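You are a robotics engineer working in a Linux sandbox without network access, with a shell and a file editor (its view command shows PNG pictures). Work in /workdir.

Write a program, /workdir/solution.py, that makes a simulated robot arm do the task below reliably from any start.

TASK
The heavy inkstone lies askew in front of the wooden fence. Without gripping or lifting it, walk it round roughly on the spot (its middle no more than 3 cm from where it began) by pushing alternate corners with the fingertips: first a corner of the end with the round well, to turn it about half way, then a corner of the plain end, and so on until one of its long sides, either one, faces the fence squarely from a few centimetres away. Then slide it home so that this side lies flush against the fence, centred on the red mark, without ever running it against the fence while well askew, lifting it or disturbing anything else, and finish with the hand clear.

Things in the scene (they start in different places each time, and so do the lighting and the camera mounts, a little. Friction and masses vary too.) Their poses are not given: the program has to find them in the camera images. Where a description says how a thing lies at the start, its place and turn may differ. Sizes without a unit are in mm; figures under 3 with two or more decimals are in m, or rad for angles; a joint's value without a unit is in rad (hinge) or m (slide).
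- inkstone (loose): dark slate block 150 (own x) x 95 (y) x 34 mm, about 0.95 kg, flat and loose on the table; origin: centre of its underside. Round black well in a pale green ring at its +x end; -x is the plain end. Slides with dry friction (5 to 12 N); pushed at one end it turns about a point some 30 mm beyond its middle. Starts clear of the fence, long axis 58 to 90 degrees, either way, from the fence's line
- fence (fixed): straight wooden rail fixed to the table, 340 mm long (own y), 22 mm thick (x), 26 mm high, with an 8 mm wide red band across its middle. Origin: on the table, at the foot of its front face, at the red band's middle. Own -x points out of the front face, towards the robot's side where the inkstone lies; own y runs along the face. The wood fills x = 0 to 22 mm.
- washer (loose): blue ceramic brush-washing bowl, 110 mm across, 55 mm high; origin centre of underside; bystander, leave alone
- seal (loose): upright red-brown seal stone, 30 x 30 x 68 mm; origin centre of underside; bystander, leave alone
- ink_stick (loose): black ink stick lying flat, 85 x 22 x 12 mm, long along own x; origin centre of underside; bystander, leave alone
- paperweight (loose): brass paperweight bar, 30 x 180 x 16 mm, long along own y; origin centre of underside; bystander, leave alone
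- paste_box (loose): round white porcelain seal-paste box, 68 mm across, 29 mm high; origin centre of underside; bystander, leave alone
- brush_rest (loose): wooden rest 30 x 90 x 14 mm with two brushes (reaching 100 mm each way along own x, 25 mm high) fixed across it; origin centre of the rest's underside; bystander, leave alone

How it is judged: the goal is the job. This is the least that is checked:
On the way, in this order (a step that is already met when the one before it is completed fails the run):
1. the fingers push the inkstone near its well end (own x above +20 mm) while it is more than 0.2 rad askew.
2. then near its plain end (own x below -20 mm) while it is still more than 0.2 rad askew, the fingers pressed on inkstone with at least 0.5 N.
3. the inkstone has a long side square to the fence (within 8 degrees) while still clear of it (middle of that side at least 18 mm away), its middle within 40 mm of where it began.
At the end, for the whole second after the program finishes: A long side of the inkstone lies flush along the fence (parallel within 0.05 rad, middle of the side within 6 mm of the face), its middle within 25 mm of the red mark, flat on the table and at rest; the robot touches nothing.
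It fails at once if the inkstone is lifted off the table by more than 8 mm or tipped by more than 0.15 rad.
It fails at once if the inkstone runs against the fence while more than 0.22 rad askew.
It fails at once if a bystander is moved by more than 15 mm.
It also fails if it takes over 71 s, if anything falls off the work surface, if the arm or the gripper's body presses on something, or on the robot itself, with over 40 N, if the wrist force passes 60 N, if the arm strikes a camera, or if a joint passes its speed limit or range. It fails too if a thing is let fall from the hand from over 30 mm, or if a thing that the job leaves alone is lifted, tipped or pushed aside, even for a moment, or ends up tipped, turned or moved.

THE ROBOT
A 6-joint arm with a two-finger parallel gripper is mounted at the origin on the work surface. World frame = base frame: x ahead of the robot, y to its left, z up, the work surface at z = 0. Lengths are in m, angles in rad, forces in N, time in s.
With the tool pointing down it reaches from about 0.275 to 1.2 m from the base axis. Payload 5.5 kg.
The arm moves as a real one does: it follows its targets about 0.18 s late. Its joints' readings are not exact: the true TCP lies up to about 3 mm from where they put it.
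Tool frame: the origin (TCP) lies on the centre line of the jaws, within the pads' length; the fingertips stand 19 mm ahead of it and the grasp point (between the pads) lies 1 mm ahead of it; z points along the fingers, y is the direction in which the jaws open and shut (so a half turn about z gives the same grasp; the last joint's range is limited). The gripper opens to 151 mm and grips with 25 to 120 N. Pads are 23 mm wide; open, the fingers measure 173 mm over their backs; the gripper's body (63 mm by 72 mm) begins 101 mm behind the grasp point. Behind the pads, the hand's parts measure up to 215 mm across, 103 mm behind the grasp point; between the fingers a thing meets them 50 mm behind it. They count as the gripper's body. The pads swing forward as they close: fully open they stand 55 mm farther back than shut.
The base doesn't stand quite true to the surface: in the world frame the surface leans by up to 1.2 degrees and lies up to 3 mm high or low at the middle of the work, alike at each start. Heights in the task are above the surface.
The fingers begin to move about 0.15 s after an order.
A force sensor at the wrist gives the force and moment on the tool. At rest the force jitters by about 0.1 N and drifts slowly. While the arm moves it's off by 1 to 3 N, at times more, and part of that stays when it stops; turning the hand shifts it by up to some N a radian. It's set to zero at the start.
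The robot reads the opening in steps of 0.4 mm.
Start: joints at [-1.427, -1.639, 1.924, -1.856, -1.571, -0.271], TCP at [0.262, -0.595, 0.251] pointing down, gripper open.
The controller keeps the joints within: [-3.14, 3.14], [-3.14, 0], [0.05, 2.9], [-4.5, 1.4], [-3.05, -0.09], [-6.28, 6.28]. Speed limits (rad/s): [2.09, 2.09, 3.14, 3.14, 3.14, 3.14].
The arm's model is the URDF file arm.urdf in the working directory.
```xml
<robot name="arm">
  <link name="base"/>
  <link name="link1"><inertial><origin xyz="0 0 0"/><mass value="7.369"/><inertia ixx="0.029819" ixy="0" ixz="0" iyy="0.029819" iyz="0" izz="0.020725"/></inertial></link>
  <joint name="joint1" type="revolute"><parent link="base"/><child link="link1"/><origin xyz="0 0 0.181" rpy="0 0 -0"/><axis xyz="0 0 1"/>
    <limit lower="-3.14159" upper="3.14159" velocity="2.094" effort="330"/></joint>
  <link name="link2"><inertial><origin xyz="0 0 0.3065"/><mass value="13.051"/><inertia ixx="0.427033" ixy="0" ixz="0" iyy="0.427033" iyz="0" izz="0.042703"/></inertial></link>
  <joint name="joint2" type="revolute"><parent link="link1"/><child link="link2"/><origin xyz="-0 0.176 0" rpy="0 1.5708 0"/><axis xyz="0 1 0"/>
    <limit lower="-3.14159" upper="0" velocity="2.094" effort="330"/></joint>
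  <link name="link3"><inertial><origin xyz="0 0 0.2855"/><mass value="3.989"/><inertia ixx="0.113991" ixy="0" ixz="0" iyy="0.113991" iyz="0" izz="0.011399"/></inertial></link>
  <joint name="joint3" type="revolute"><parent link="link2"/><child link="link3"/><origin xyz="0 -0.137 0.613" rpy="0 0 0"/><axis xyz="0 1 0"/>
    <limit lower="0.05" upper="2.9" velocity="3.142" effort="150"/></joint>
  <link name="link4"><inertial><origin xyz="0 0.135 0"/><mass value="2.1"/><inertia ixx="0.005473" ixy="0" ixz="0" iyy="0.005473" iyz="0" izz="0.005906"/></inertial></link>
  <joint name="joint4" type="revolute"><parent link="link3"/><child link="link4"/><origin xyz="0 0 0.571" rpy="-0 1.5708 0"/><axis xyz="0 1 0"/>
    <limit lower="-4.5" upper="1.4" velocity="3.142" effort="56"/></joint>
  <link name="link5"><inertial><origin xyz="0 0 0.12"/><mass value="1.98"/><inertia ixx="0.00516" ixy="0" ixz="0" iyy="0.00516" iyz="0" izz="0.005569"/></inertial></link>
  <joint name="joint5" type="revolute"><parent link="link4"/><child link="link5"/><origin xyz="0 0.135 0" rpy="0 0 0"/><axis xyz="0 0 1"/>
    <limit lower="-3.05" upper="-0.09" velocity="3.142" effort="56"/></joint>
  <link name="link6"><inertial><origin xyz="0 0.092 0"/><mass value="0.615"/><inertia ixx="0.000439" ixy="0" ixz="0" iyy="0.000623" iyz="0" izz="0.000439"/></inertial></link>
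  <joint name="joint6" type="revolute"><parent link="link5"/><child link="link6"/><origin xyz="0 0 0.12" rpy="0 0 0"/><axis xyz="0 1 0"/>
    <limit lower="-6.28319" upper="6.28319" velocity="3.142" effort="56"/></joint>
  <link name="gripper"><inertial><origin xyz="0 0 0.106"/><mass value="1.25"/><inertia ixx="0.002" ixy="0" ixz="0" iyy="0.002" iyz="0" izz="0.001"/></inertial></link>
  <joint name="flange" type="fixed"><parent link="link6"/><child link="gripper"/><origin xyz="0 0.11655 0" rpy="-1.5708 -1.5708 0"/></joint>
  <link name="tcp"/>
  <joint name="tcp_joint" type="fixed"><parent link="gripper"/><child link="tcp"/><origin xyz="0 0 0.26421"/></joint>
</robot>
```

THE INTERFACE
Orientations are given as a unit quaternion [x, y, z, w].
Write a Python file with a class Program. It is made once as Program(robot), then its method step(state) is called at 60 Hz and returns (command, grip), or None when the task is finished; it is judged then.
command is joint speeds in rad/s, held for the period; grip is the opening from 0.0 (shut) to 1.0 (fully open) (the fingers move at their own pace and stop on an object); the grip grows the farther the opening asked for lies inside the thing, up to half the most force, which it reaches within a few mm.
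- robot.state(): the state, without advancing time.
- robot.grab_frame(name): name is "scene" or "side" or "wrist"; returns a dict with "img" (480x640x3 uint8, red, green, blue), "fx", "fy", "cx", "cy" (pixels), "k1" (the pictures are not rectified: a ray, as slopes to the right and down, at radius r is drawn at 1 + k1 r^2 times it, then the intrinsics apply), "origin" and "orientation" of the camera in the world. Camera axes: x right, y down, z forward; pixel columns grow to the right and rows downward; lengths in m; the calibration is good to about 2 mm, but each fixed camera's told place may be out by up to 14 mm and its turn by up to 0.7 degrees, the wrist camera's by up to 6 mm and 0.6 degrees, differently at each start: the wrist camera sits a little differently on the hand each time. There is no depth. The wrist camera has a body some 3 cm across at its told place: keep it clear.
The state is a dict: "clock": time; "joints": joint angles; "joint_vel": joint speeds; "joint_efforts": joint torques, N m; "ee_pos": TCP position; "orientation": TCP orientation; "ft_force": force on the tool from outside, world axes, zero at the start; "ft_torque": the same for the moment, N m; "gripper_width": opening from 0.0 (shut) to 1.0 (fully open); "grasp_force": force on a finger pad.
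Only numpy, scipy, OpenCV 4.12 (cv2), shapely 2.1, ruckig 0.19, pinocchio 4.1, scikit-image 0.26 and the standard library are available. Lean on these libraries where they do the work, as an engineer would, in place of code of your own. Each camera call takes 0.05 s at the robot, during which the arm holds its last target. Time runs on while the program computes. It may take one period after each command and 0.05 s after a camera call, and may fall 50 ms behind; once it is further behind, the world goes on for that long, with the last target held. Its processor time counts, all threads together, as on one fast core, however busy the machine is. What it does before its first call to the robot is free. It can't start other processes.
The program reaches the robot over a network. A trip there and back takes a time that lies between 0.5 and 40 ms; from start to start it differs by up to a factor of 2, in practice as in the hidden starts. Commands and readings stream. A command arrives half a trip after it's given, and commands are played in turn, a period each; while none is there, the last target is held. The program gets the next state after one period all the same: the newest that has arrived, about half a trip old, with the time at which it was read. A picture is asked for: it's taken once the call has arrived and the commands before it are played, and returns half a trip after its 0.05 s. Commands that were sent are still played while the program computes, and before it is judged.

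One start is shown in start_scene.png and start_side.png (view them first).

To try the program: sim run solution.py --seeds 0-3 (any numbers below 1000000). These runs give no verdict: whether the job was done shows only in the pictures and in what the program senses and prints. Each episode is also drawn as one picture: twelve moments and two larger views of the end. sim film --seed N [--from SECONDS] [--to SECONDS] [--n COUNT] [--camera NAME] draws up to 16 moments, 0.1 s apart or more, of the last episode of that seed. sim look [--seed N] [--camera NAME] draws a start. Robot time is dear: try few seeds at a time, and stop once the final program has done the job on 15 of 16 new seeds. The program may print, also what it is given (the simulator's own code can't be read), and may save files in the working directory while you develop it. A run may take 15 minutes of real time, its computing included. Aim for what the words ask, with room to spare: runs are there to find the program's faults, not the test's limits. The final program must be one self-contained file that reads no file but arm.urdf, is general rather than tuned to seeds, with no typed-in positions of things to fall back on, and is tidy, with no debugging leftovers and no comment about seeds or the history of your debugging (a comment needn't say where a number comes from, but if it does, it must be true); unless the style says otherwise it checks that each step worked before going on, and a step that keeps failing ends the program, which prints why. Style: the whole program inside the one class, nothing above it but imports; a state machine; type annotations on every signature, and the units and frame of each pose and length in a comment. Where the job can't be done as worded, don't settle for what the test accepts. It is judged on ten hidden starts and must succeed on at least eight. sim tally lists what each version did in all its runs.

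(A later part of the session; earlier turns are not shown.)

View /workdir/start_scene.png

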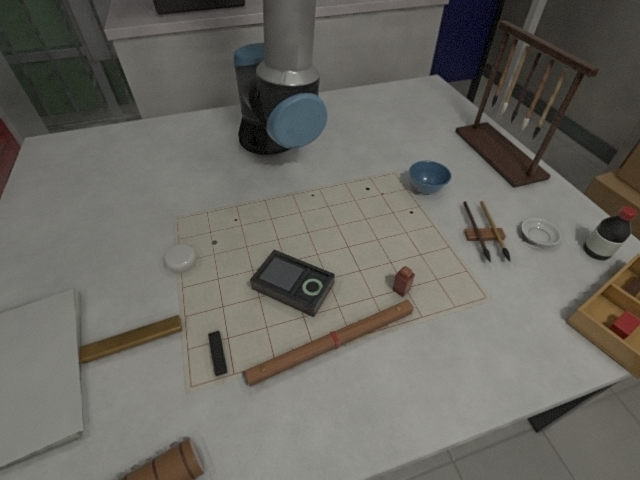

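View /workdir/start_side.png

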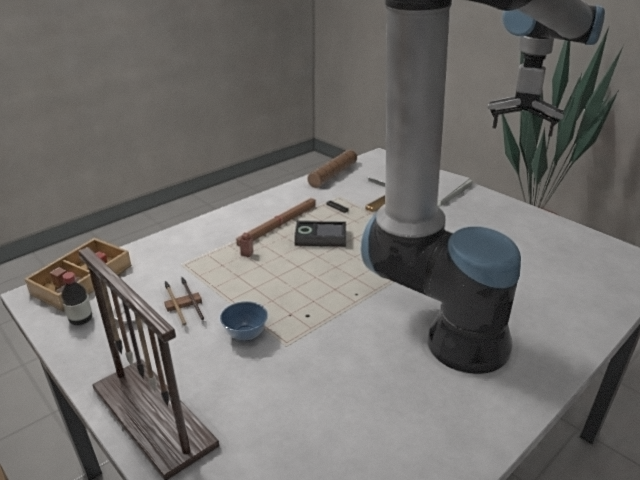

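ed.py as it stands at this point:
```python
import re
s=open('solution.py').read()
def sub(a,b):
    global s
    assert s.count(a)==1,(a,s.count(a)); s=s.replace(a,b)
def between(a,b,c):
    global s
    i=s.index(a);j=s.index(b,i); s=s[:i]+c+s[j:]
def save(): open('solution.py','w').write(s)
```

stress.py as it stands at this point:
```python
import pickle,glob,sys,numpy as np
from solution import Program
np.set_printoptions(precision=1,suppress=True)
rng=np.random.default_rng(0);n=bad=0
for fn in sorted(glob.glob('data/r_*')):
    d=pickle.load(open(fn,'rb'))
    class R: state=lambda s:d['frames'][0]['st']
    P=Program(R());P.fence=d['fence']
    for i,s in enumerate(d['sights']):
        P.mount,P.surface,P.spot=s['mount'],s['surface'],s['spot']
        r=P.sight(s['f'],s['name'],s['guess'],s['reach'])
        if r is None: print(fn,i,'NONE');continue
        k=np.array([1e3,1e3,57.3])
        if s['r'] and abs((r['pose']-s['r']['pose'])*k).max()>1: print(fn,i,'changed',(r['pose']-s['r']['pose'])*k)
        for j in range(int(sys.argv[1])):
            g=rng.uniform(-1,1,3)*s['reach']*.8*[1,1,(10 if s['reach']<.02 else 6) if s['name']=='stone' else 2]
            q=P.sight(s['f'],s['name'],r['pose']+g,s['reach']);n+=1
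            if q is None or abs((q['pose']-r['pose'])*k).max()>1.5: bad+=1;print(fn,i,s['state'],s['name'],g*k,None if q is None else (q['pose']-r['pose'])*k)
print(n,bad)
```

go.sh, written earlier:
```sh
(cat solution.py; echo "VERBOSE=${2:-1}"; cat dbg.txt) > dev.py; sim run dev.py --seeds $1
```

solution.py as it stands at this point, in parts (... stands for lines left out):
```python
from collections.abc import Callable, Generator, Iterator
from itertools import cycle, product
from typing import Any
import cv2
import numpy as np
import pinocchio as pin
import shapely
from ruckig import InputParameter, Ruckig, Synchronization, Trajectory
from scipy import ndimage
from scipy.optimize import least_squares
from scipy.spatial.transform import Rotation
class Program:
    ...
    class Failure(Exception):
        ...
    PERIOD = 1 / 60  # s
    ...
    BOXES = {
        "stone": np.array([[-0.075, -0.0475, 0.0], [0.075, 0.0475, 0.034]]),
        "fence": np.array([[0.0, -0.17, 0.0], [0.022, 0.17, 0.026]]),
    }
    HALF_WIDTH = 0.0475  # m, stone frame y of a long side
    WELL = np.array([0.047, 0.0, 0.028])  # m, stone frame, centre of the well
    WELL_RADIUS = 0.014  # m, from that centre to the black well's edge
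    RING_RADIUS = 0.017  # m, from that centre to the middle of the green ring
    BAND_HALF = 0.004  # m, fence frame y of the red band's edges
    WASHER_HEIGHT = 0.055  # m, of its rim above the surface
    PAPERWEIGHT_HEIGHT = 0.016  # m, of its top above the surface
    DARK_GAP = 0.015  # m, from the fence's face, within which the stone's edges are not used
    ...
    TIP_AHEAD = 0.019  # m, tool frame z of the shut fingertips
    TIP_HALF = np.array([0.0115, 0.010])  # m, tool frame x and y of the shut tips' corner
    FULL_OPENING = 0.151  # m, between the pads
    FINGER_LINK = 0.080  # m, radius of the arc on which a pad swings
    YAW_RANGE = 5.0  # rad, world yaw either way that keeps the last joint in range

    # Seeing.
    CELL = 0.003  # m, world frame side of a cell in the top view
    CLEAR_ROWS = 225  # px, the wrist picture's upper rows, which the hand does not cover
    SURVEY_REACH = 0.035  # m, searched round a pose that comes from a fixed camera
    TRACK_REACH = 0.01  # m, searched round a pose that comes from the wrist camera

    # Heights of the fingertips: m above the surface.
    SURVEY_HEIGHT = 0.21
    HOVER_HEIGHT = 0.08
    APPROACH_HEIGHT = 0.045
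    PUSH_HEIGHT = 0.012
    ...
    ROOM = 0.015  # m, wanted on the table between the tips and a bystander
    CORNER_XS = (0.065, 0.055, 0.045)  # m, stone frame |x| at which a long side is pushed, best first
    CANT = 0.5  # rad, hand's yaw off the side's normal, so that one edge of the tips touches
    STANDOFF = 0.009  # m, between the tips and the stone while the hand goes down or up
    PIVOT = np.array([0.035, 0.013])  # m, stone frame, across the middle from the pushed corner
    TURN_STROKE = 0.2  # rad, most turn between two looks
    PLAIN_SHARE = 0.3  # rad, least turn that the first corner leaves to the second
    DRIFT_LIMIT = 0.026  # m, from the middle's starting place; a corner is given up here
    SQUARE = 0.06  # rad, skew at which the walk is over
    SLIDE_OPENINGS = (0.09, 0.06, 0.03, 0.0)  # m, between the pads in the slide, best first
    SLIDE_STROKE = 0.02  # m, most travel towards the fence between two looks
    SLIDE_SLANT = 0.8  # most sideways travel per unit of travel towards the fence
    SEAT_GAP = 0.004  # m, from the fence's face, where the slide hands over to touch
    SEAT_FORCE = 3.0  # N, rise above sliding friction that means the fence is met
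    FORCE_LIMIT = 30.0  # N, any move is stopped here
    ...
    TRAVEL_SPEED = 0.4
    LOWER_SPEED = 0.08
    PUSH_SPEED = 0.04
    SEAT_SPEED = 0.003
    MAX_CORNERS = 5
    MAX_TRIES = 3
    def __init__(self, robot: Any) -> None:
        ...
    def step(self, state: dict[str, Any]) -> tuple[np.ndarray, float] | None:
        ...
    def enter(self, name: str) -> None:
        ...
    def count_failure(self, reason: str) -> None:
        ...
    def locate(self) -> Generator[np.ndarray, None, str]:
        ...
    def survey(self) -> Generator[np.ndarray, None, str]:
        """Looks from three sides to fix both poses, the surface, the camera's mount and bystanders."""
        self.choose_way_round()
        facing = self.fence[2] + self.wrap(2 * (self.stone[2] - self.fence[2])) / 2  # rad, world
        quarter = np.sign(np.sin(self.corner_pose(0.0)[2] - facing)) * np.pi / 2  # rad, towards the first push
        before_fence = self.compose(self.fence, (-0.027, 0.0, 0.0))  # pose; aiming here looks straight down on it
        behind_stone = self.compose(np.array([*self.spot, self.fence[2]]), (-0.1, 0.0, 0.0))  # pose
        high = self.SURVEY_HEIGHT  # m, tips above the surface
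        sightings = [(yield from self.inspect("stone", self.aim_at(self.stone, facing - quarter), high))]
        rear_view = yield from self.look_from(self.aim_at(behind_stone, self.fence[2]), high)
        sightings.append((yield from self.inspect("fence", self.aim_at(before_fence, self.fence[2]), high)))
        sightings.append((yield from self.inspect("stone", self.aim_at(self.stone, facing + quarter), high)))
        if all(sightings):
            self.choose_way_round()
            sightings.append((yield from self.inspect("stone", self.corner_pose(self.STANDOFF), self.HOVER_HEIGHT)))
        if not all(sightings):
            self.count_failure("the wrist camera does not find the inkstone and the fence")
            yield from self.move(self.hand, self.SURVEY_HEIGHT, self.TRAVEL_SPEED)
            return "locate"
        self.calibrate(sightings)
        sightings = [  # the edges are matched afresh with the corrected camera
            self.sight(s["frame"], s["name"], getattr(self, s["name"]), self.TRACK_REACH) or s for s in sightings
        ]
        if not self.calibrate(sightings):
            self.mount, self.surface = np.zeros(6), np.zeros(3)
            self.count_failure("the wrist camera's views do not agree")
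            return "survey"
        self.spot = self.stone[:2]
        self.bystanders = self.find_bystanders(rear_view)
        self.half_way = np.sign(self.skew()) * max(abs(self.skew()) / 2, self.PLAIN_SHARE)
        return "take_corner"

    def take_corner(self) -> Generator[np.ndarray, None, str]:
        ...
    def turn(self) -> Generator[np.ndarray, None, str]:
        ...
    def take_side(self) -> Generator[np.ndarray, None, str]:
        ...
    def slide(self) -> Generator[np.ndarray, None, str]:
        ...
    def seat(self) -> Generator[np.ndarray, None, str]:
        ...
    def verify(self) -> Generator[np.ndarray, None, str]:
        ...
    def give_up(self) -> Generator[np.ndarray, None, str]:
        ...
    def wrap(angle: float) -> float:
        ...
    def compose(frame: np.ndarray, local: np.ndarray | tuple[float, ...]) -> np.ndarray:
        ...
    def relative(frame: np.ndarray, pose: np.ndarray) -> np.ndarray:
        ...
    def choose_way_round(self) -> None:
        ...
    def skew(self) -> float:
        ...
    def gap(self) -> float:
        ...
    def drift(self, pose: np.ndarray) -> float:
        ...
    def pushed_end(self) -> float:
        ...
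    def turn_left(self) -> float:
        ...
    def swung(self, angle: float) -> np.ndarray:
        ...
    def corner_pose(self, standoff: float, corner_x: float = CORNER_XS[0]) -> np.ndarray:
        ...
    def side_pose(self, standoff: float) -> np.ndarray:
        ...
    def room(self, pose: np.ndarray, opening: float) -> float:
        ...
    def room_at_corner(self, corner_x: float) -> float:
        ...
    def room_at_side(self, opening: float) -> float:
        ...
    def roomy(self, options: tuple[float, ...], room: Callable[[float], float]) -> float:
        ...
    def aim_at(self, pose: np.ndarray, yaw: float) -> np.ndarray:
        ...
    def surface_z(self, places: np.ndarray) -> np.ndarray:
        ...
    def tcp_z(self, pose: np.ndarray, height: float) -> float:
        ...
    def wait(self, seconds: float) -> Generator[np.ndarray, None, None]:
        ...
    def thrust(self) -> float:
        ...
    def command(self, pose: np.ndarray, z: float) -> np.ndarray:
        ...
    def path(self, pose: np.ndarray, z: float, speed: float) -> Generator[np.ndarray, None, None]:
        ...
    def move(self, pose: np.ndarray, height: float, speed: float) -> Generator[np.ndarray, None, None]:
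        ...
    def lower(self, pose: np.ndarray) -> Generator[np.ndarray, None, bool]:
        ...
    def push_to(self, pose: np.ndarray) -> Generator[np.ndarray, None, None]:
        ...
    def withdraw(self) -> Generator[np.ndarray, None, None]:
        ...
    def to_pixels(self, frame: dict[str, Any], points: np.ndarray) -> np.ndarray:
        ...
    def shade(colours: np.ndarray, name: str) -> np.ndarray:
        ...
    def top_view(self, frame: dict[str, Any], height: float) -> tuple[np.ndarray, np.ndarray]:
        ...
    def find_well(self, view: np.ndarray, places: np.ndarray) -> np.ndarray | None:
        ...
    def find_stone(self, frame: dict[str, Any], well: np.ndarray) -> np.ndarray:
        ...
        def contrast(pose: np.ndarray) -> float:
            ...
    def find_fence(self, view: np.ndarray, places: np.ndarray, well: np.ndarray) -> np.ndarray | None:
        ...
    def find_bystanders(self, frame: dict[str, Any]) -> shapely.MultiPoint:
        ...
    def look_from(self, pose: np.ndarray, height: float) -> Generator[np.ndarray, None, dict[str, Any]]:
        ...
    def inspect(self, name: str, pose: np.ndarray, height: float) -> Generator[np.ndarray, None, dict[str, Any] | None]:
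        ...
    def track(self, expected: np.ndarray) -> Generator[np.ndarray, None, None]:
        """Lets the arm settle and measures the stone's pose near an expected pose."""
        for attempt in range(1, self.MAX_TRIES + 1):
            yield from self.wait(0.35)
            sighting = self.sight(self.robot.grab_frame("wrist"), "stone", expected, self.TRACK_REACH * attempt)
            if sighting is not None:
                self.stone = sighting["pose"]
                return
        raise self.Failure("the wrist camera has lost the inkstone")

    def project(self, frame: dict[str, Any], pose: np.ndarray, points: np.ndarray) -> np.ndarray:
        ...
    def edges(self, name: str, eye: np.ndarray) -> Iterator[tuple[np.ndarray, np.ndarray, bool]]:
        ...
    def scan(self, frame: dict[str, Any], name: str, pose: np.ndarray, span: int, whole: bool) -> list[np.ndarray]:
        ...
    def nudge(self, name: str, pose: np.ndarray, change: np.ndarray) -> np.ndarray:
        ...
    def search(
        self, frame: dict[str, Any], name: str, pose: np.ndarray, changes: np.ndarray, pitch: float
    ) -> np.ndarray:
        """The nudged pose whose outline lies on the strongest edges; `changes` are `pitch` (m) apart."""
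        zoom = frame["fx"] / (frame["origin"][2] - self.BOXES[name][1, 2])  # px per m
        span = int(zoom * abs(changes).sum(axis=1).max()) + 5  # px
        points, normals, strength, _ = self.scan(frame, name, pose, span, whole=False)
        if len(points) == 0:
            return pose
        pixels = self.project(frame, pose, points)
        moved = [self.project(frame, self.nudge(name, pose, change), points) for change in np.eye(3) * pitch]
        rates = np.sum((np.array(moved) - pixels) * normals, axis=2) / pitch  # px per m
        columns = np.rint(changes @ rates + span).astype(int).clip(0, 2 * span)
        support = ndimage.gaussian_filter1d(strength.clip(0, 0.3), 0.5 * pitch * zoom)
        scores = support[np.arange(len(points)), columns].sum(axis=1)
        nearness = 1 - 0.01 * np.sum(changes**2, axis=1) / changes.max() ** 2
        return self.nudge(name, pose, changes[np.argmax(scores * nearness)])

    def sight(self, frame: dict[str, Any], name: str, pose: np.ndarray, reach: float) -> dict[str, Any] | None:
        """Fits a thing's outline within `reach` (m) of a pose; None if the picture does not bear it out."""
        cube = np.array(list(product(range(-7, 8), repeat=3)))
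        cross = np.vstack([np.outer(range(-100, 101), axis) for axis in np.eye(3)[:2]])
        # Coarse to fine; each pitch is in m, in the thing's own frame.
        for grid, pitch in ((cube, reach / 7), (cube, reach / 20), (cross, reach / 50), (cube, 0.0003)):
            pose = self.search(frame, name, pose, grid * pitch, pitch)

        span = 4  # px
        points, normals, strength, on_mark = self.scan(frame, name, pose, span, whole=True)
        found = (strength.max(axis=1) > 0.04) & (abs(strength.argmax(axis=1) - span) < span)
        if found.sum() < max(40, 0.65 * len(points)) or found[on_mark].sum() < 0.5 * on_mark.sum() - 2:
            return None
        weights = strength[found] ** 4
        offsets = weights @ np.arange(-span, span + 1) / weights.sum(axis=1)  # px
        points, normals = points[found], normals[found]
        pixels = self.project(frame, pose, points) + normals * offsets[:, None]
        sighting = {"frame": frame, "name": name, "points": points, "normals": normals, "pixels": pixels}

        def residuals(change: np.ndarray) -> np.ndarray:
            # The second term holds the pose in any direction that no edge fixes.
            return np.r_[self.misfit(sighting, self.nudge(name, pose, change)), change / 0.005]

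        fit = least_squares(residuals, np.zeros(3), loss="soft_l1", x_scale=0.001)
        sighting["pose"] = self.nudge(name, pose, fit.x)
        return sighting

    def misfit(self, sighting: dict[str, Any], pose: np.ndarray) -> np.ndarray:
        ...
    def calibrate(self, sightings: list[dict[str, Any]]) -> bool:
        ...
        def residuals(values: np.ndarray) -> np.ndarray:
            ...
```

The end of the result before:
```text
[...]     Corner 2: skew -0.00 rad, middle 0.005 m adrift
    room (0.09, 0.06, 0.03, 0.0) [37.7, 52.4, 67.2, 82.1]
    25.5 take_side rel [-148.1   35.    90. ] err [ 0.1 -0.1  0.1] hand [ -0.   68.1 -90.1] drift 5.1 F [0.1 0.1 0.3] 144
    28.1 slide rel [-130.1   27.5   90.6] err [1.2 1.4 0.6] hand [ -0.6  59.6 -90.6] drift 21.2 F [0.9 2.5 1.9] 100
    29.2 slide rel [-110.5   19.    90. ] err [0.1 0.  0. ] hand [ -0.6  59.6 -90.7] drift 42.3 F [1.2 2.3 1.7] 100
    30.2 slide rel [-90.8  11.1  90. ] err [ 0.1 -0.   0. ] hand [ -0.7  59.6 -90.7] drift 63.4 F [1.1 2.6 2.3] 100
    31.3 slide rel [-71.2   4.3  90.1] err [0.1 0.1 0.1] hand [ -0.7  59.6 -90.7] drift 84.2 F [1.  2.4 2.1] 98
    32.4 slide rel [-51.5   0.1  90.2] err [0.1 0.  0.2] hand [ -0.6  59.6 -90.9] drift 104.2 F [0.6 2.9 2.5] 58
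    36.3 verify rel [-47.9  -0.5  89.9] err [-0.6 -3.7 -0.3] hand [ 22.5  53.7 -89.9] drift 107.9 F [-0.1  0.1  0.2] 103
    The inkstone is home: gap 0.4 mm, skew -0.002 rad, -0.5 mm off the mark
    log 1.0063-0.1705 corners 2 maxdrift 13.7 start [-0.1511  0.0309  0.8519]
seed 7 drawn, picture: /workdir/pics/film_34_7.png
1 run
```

```bash
cd /workdir; cat > d.py <<'E'
import pickle,numpy as np,cv2,glob
from solution import Program
d=pickle.load(open('data/r_1.0348-0.1378.pkl','rb'))
class R: state=lambda s:d['frames'][0]['st']
class Q(Program):
    def search(P,*a):
        r=super().search(*a);print((P.relative(s['guess'],r)*[1e3,1e3,57.3]).round(1));return r
    def scan(P,*a,whole):
        r=super().scan(*a,whole=whole)
        if whole: print(len(r[0]),r[2].max(1).round(2),r[2].argmax(1))
        return r
P=Q(R());P.fence=d['fence'];s=d['sights'][19];P.mount,P.surface,P.spot=s['mount'],s['surface'],s['spot']
P.sight(s['f'],'stone',s['guess'],.01)
cv2.imwrite('m.png',np.hstack([cv2.imread(f) for f in glob.glob('data/b_*')]))
E
python3 d.py; sim tally | tail -2
```

View /workdir/m.png

```text
[ 1.4 10.   0. ]
[ 1.4 10.5  0.4]
[ 1.4 10.5  0.4]
[ 1.4 10.5  0.2]
99 [0.36 0.42 0.42 0.37 0.4  0.44 0.4  0.52 0.46 0.47 0.48 0.47 0.52 0.5
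 0.49 0.49 0.17 0.08 0.09 0.09 0.12 0.14 0.14 0.16 0.1  0.08 0.1  0.11
 0.13 0.13 0.14 0.11 0.09 0.1  0.13 0.13 0.16 0.16 0.15 0.16 0.15 0.12
 0.14 0.16 0.15 0.16 0.16 0.14 0.09 0.11 0.18 0.48 0.38 0.38 0.48 0.46
 0.45 0.48 0.52 0.49 0.57 0.5  0.52 0.6  0.53 0.53 0.53 0.22 0.   0.01
 0.02 0.03 0.03 0.02 0.02 0.03 0.02 0.02 0.04 0.08 0.1  0.07 0.02 0.02
 0.   0.28 0.   0.01 0.01 0.01 0.02 0.01 0.02 0.01 0.02 0.01 0.   0.
 0.23] [5 5 5 4 5 5 4 4 4 4 4 4 4 4 4 4 4 1 5 5 4 4 4 4 4 4 4 4 4 4 4 4 4 4 4 4 4
 4 4 4 4 4 4 4 4 4 4 4 4 4 4 6 6 6 6 6 5 6 5 5 5 5 5 5 5 5 5 1 0 8 6 3 6 5
 5 3 4 4 5 1 3 6 7 7 0 4 0 0 4 5 7 6 7 4 1 8 0 4 5]
version 11, dev.py: 1 runs, on seeds 108; peak wrist force 12 N, highest fall 0 mm, largest shift of a thing to be left alone 0 mm
The program as it stands hasn't run.
```

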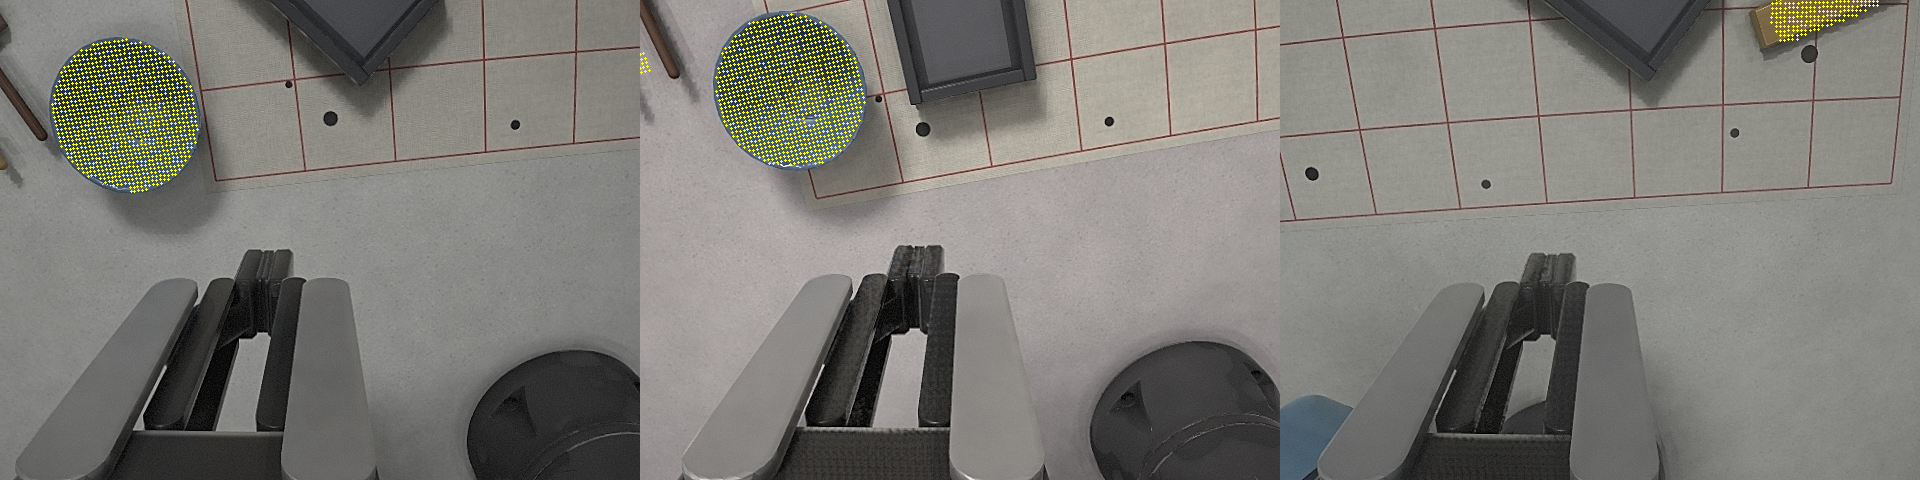

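```bash
cd /workdir; python3 - <<'E'
from ed import *
sub("(-0.1, 0.0, 0.0))  # pose","(-0.055, 0.0, 0.0))  # pose")
sub("strength, _ = self.scan","strength, on_mark = self.scan")
sub("columns].sum(axis=1)\n","columns] @ np.where(on_mark, 3, 1)  # marks have no look-alikes\n")
sub("    TRACK_REACH = 0.01  # m, searched round a pose that comes from the wrist camera","    TRACK_REACHES = (0.004, 0.012, 0.03)  # m, searched in turn round an expected pose")
sub("for attempt in range(1, self.MAX_TRIES + 1):","for reach in self.TRACK_REACHES:")
sub("self.TRACK_REACH * attempt","reach")
sub("self.TRACK_REACH)","self.TRACK_REACHES[0])")
save()
E
awk 'length>120{print FNR}' solution.py; python3 stress.py 6 | grep -v changed; sim tally | tail -4
cp dbg.txt dbg0.txt; cat >> dbg.txt <<'E'
    def find_bystanders(s,f):
        c=s.compose(np.array([*s.spot,s.fence[2]]),(-.09,.095,0))[:2]
        return shapely.MultiPoint([c+.055*np.array([np.cos(a),np.sin(a)]) for a in np.linspace(0,6.28,100)])
E
sh go.sh 113; mv dbg0.txt dbg.txt
```

```text
data/r_1.0063-0.1705.pkl 19 slide stone [-5.6  1.4  1.8] [-1.7  0.4 -2.1]
data/r_1.0063-0.1705.pkl 19 slide stone [-5.8 -3.   2. ] [1.4 0.  1.6]
data/r_1.0063-0.1705.pkl 19 slide stone [ 6.4 -2.5 -2.4] [-1.5  0.3 -1.9]
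data/r_1.0239-0.1731.pkl 19 slide stone [-2.5 -5.3  2. ] [2.4 0.3 2.9]
data/r_1.0251-0.1372.pkl 20 slide stone [-1.3 -5.4  3.7] [2.4 0.  2.9]
1416 5
version 9, dev.py: 1 runs, on seeds 113; peak wrist force 4 N, highest fall 0 mm, largest shift of a thing to be left alone 0 mm
version 10, dev.py: 2 runs, on seeds 7,112; peak wrist force 11 N, highest fall 0 mm, largest shift of a thing to be left alone 0 mm
version 11, dev.py: 1 runs, on seeds 108; peak wrist force 12 N, highest fall 0 mm, largest shift of a thing to be left alone 0 mm
The program as it stands hasn't run.
seed 113: ran (51.63 s, 0.53 s of it while the program computed)
  peaks (forces smoothed over 0.04 s; joint_speed as a share of its limit): {'wrist_N': 12.92, 'joint_speed': 0.63}
  printed:
    cal True [-0.0008  0.0062  0.0013  0.0026 -0.0076 -0.0044] [0.0003 0.0095 0.0034] [ 0.529  -0.0018] [0.25, 0.32, 0.21, 0.3]
    cal True [-0.0008  0.0062  0.0013  0.0026 -0.0077 -0.0042] [0.0003 0.0095 0.0035] [ 0.529  -0.0018] [0.25, 0.33, 0.2, 0.34]
    11.2 take_corner rel [-146.6   39.5    7.8] err [ 0.  -0.1 -0. ] hand [ 61.8 -71.3 118.7] drift 0.1 F [-0.4 -0.1 -0. ] 102
    room (0.065, 0.055, 0.045) [126.0, 122.3, 119.2]
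    13.9 turn rel [-146.    46.    17.6] err [-0.3 -0.1 -0.5] hand [ 62.6 -61.8 119.1] drift 6.4 F [-1.2 -1.5  0.6] 81
    15.1 turn rel [-146.3   52.7   28.1] err [-0.1 -0.   0. ] hand [ 62.6 -61.8 119.1] drift 13.1 F [-1.5 -1.3  0.7] 80
    16.2 turn rel [-147.8   59.4   38.5] err [ 0.1  0.  -0. ] hand [ 62.6 -61.8 119.1] drift 19.8 F [-1.2 -1.3  0.6] 81
    17.3 turn rel [-150.3   65.3   48.4] err [ 0. -0.  0.] hand [ 62.5 -61.8 119.1] drift 26.0 F [-1.  -1.4  0.3] 80
    Corner 1: skew -0.73 rad, middle 0.026 m adrift
    21.2 take_corner rel [-150.8   65.3   48.5] err [-0.4  0.4  0.1] hand [-61.2  71.1 -61.5] drift 26.1 F [ 0.1  0.2 -0.1] 86
    room (0.065, 0.055, 0.045) [3.5, 0.0, 0.0]
    23.9 turn rel [-147.2   60.1   58.7] err [ 0.3  0.3 -0.2] hand [-62.2  61.9 -61.2] drift 20.5 F [0.8 1.9 1. ] 59
    25.0 turn rel [-142.6   55.1   69.1] err [-0.1 -0.  -0.1] hand [-62.2  61.9 -61.1] drift 16.0 F [1.  1.7 1.2] 62
    26.0 turn rel [-137.1   51.1   79.5] err [ 0.1 -0.  -0. ] hand [-62.3  61.8 -61.1] drift 15.0 F [0.9 1.8 1.2] 62
    27.0 turn rel [-130.8   48.2   90. ] err [ 0.1 -0.1 -0. ] hand [-62.4  61.9 -61.1] drift 18.0 F [1.1 1.8 1.2] 62
    Corner 2: skew -0.00 rad, middle 0.018 m adrift
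    room (0.09, 0.06, 0.03, 0.0) [0.0, 0.0, 11.8, 25.8]
    29.4 take_side rel [-130.5   48.5   90.2] err [ 0.2 -0.3  0.2] hand [ -0.   68.3 -90.2] drift 18.4 F [-0.1  0.5  0.3] 109
    room (0.09, 0.06, 0.03, 0.0) [0.0, 0.0, 12.0, 25.9]
    32.1 slide rel [-112.7   49.    90.2] err [0.5 2.  0.2] hand [ -0.3  59.  -90.2] drift 35.2 F [0.3 4.3 4.2] 69
    room (0.09, 0.06, 0.03, 0.0) [0.0, 8.8, 20.3, 32.9]
    room (0.09, 0.06, 0.03, 0.0) [0.0, 8.8, 20.3, 32.9]
    33.9 take_side rel [-112.2   48.7   90.4] err [-0.3 -0.6  0.2] hand [  0.5  68.6 -90.2] drift 35.6 F [0.  0.4 0. ] 109
    room (0.09, 0.06, 0.03, 0.0) [0.0, 9.4, 21.0, 33.7]
    36.5 slide rel [-98.8  45.2  90.6] err [1.3 1.8 0.6] hand [ -0.7  59.2 -90.6] drift 48.1 F [1.1 4.1 3.5] 65
    room (0.09, 0.06, 0.03, 0.0) [12.6, 21.7, 32.3, 44.1]
    room (0.09, 0.06, 0.03, 0.0) [12.6, 21.7, 32.3, 44.1]
    38.4 take_side rel [-98.5  44.8  90.4] err [-0.4 -0.3 -0.2] hand [  0.2  68.3 -89.9] drift 48.4 F [0.1 0.5 0. ] 109
    room (0.09, 0.06, 0.03, 0.0) [13.1, 22.1, 32.7, 44.4]
    41.0 slide rel [-84.6  36.8  90.6] err [1.8 1.8 0.6] hand [ -1.2  59.2 -90.6] drift 62.0 F [2.2 3.3 2.9] 64
    room (0.09, 0.06, 0.03, 0.0) [29.1, 37.9, 48.2, 59.5]
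    room (0.09, 0.06, 0.03, 0.0) [29.1, 37.9, 48.2, 59.5]
    42.9 take_side rel [-84.4  36.4  90.4] err [-0.3 -0.3 -0.2] hand [  0.   68.3 -89.8] drift 62.3 F [ 0.3  0.3 -0. ] 109
    room (0.09, 0.06, 0.03, 0.0) [29.6, 38.2, 48.4, 59.6]
    45.5 slide rel [-69.9  25.4  90.4] err [2.1 2.  0.4] hand [ -1.7  59.  -90.4] drift 78.0 F [2.2 2.7 1.6] 63
    room (0.09, 0.06, 0.03, 0.0) [47.6, 56.4, 66.4, 77.4]
    46.6 slide rel [-50.6  11.   91.1] err [ 0.3 -0.9  1.1] hand [ -0.8  59.9 -91.5] drift 100.2 F [2.  2.8 1.1] 54
    50.3 verify rel [-48.    9.8  90. ] err [-1.2 -2.5 -1.1] hand [ 23.2  52.5 -90. ] drift 103.0 F [-0.   0.1 -0.1] 103
    The inkstone is home: gap 0.5 mm, skew 0.000 rad, 9.8 mm off the mark
    log 1.0348-0.1378 corners 2 maxdrift 26.0 start [-0.1466  0.0395  0.1367]
seed 113 drawn, picture: /workdir/pics/film_35_113.png
1 run
```

```bash
cd /workdir; python3 - <<'E'
from ed import *
sub("        for grid, pitch in ((cube, reach / 7), (cube, reach / 20), (cross, reach / 50), (cube, 0.0003)):","        passes = ((cube, reach / 7), (cube, reach / 20), (cross, reach / 50), (cube, 0.0007), (cube, 0.0003))\n        for grid, pitch in passes:")
save()
E
python3 stress.py 6 | grep -v changed; sim run solution.py --seeds 200-207 | grep -v drawn; sim tally | tail -1
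```

```text
data/r_1.0063-0.1705.pkl 19 slide stone [-6.8 -4.1  0.7] [-1.5  0.4 -1.9]
data/r_1.0063-0.1705.pkl 19 slide stone [-1.7  7.9  3.9] [-1.5  0.3 -1.9]
data/r_1.0063-0.1705.pkl 19 slide stone [-5.6  1.4  1.8] [-1.7  0.4 -2.1]
data/r_1.0063-0.1705.pkl 19 slide stone [ 6.4 -2.5 -2.4] [-1.5  0.3 -1.9]
data/r_1.0239-0.1731.pkl 19 slide stone [-2.5 -5.3  2. ] [2.2 0.3 2.6]
data/r_1.0251-0.1372.pkl 20 slide stone [-1.3 -5.4  3.7] [2.4 0.  2.9]
data/r_1.0396-0.1565.pkl 23 slide stone [-6.5 -5.2  0.5] [1.4 0.1 1.7]
1452 7
seed 200: ran (40.55 s, 0.55 s of it while the program computed)
  peaks (forces smoothed over 0.04 s; joint_speed as a share of its limit): {'wrist_N': 17.32, 'joint_speed': 0.61}
  printed:
    Corner 1: skew -0.60 rad, middle 0.023 m adrift
    Corner 2: skew -0.00 rad, middle 0.013 m adrift
    The inkstone is home: gap 0.0 mm, skew 0.007 rad, -0.4 mm off the mark
seed 201: ran (38.81 s, 0.57 s of it while the program computed)
  peaks (forces smoothed over 0.04 s; joint_speed as a share of its limit): {'wrist_N': 15.13, 'joint_speed': 0.62}
  printed:
    Corner 1: skew -0.51 rad, middle 0.019 m adrift
    Corner 2: skew -0.00 rad, middle 0.010 m adrift
    The inkstone is home: gap 0.4 mm, skew 0.000 rad, -0.8 mm off the mark
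seed 202: ran (36.73 s, 0.56 s of it while the program computed)
  peaks (forces smoothed over 0.04 s; joint_speed as a share of its limit): {'wrist_N': 13.68, 'joint_speed': 0.6}
  printed:
    Corner 1: skew -0.35 rad, middle 0.013 m adrift
    Corner 2: skew 0.00 rad, middle 0.005 m adrift
    The inkstone is home: gap 0.6 mm, skew -0.001 rad, -1.0 mm off the mark
seed 203: ran (39.28 s, 0.52 s of it while the program computed)
  peaks (forces smoothed over 0.04 s; joint_speed as a share of its limit): {'wrist_N': 15.29, 'joint_speed': 0.6}
  printed:
    Corner 1: skew -0.57 rad, middle 0.021 m adrift
    Corner 2: skew -0.00 rad, middle 0.012 m adrift
    The inkstone is home: gap 0.7 mm, skew 0.001 rad, -0.6 mm off the mark
seed 204: ran (41.67 s, 0.57 s of it while the program computed)
  peaks (forces smoothed over 0.04 s; joint_speed as a share of its limit): {'wrist_N': 13.99, 'joint_speed': 0.64}
  printed:
    Corner 1: skew -0.66 rad, middle 0.025 m adrift
    Corner 2: skew -0.00 rad, middle 0.016 m adrift
    The inkstone is home: gap 0.4 mm, skew -0.003 rad, -0.2 mm off the mark
seed 205: ran (41.3 s, 0.6 s of it while the program computed)
  peaks (forces smoothed over 0.04 s; joint_speed as a share of its limit): {'wrist_N': 16.69, 'joint_speed': 0.65}
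  printed:
    Corner 1: skew -0.82 rad, middle 0.026 m adrift
    Corner 2: skew 0.00 rad, middle 0.021 m adrift
    The inkstone is home: gap 1.4 mm, skew 0.017 rad, -0.6 mm off the mark
seed 206: ran (36.62 s, 0.58 s of it while the program computed)
  peaks (forces smoothed over 0.04 s; joint_speed as a share of its limit): {'wrist_N': 11.68, 'joint_speed': 0.62}
  printed:
    Corner 1: skew -0.34 rad, middle 0.013 m adrift
    Corner 2: skew -0.00 rad, middle 0.004 m adrift
    The inkstone is home: gap 0.2 mm, skew 0.011 rad, -0.1 mm off the mark
seed 207: ran (40.21 s, 0.6 s of it while the program computed)
  peaks (forces smoothed over 0.04 s; joint_speed as a share of its limit): {'wrist_N': 10.6, 'joint_speed': 0.63}
  printed:
    Corner 1: skew -0.65 rad, middle 0.024 m adrift
    Corner 2: skew -0.00 rad, middle 0.016 m adrift
    The inkstone is home: gap 0.4 mm, skew 0.008 rad, -0.5 mm off the mark
8 run
version 13, solution.py as it stands: 8 runs, on seeds 200-207; peak wrist force 17 N, highest fall 0 mm, largest shift of a thing to be left alone 0 mm
```

```bash
cd /workdir; sim tally | tail -1; ls pics | grep -E '_2(0[89]|1[0-5])\.png' || sim run solution.py --seeds 208-215 | grep -v drawn; sim tally | tail -1; python3 -c "
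import cv2,glob,numpy as np
I=[cv2.imread(glob.glob(f'pics/film_*_{s}.png')[0]) for s in range(200,216)]
W=[cv2.resize(i[675:925,:600],(480,200)) for i in I]
cv2.imwrite('m.png',np.vstack([np.hstack(W[j:j+4]) for j in range(0,16,4)]))"
```

View /workdir/m.png

```text
version 13, solution.py as it stands: 8 runs, on seeds 200-207; peak wrist force 17 N, highest fall 0 mm, largest shift of a thing to be left alone 0 mm
seed 208: ran (36.53 s, 0.65 s of it while the program computed)
  peaks (forces smoothed over 0.04 s; joint_speed as a share of its limit): {'wrist_N': 12.85, 'joint_speed': 0.59}
  printed:
    Corner 1: skew -0.30 rad, middle 0.010 m adrift
    Corner 2: skew -0.00 rad, middle 0.003 m adrift
    The inkstone is home: gap 0.6 mm, skew 0.007 rad, -0.8 mm off the mark
seed 209: ran (39.67 s, 0.68 s of it while the program computed)
  peaks (forces smoothed over 0.04 s; joint_speed as a share of its limit): {'wrist_N': 14.14, 'joint_speed': 0.6}
  printed:
    Corner 1: skew -0.42 rad, middle 0.016 m adrift
    Corner 2: skew -0.00 rad, middle 0.006 m adrift
    The inkstone is home: gap 0.3 mm, skew 0.002 rad, -0.6 mm off the mark
seed 210: ran (40.43 s, 0.62 s of it while the program computed)
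  peaks (forces smoothed over 0.04 s; joint_speed as a share of its limit): {'wrist_N': 12.75, 'joint_speed': 0.62}
  printed:
    Corner 1: skew -0.56 rad, middle 0.021 m adrift
    Corner 2: skew -0.00 rad, middle 0.012 m adrift
    The inkstone is home: gap 0.6 mm, skew -0.003 rad, -0.4 mm off the mark
seed 211: ran (38.8 s, 0.62 s of it while the program computed)
  peaks (forces smoothed over 0.04 s; joint_speed as a share of its limit): {'wrist_N': 16.67, 'joint_speed': 0.6}
  printed:
    Corner 1: skew -0.50 rad, middle 0.018 m adrift
    Corner 2: skew 0.00 rad, middle 0.009 m adrift
    The inkstone is home: gap 0.9 mm, skew 0.009 rad, -1.1 mm off the mark
seed 212: ran (39.37 s, 0.56 s of it while the program computed)
  peaks (forces smoothed over 0.04 s; joint_speed as a share of its limit): {'wrist_N': 14.03, 'joint_speed': 0.63}
  printed:
    Corner 1: skew -0.46 rad, middle 0.017 m adrift
    Corner 2: skew 0.00 rad, middle 0.008 m adrift
    The inkstone is home: gap 0.4 mm, skew -0.001 rad, -0.7 mm off the mark
seed 213: ran (42.18 s, 0.63 s of it while the program computed)
  peaks (forces smoothed over 0.04 s; joint_speed as a share of its limit): {'wrist_N': 15.78, 'joint_speed': 0.62}
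  printed:
    Corner 1: skew 0.92 rad, middle 0.026 m adrift
    Corner 2: skew 0.00 rad, middle 0.025 m adrift
    The inkstone is home: gap 0.1 mm, skew 0.000 rad, -0.5 mm off the mark
seed 214: ran (41.53 s, 0.59 s of it while the program computed)
  peaks (forces smoothed over 0.04 s; joint_speed as a share of its limit): {'wrist_N': 12.78, 'joint_speed': 0.63}
  printed:
    Corner 1: skew 0.85 rad, middle 0.026 m adrift
    Corner 2: skew -0.00 rad, middle 0.022 m adrift
    The inkstone is home: gap 0.4 mm, skew -0.001 rad, -0.2 mm off the mark
seed 215: ran (38.48 s, 0.67 s of it while the program computed)
  peaks (forces smoothed over 0.04 s; joint_speed as a share of its limit): {'wrist_N': 13.16, 'joint_speed': 0.63}
  printed:
    Corner 1: skew -0.49 rad, middle 0.018 m adrift
    Corner 2: skew 0.00 rad, middle 0.009 m adrift
    The inkstone is home: gap 0.3 mm, skew 0.003 rad, -0.3 mm off the mark
8 run
version 13, solution.py as it stands: 16 runs, on seeds 200-215; peak wrist force 17 N, highest fall 0 mm, largest shift of a thing to be left alone 0 mm
```

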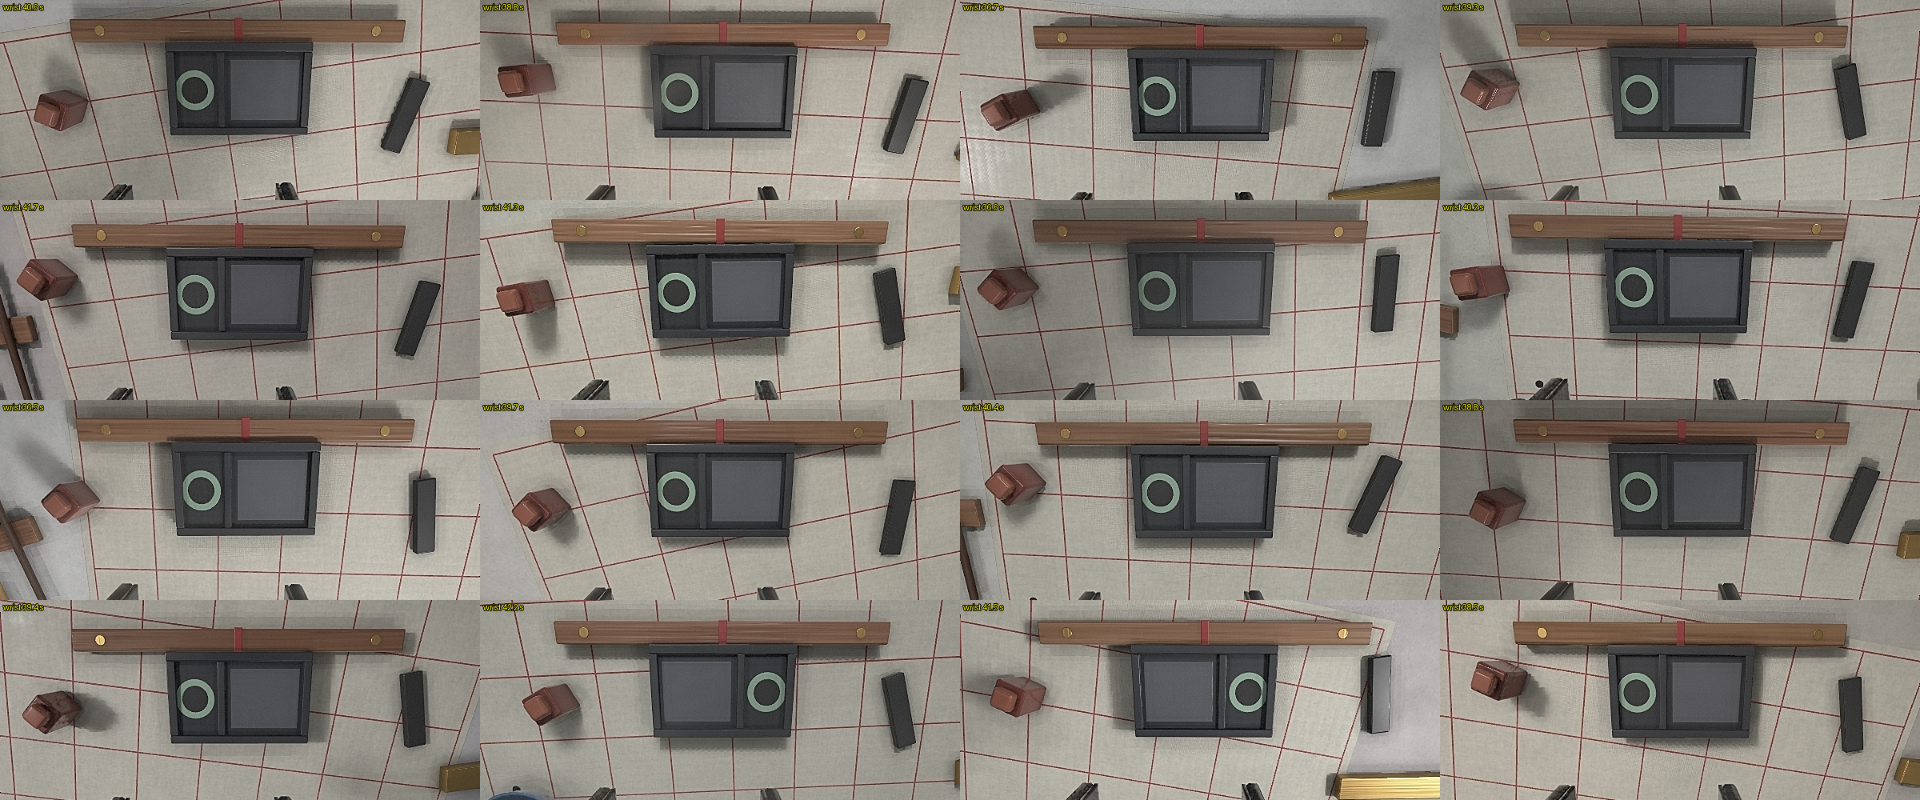

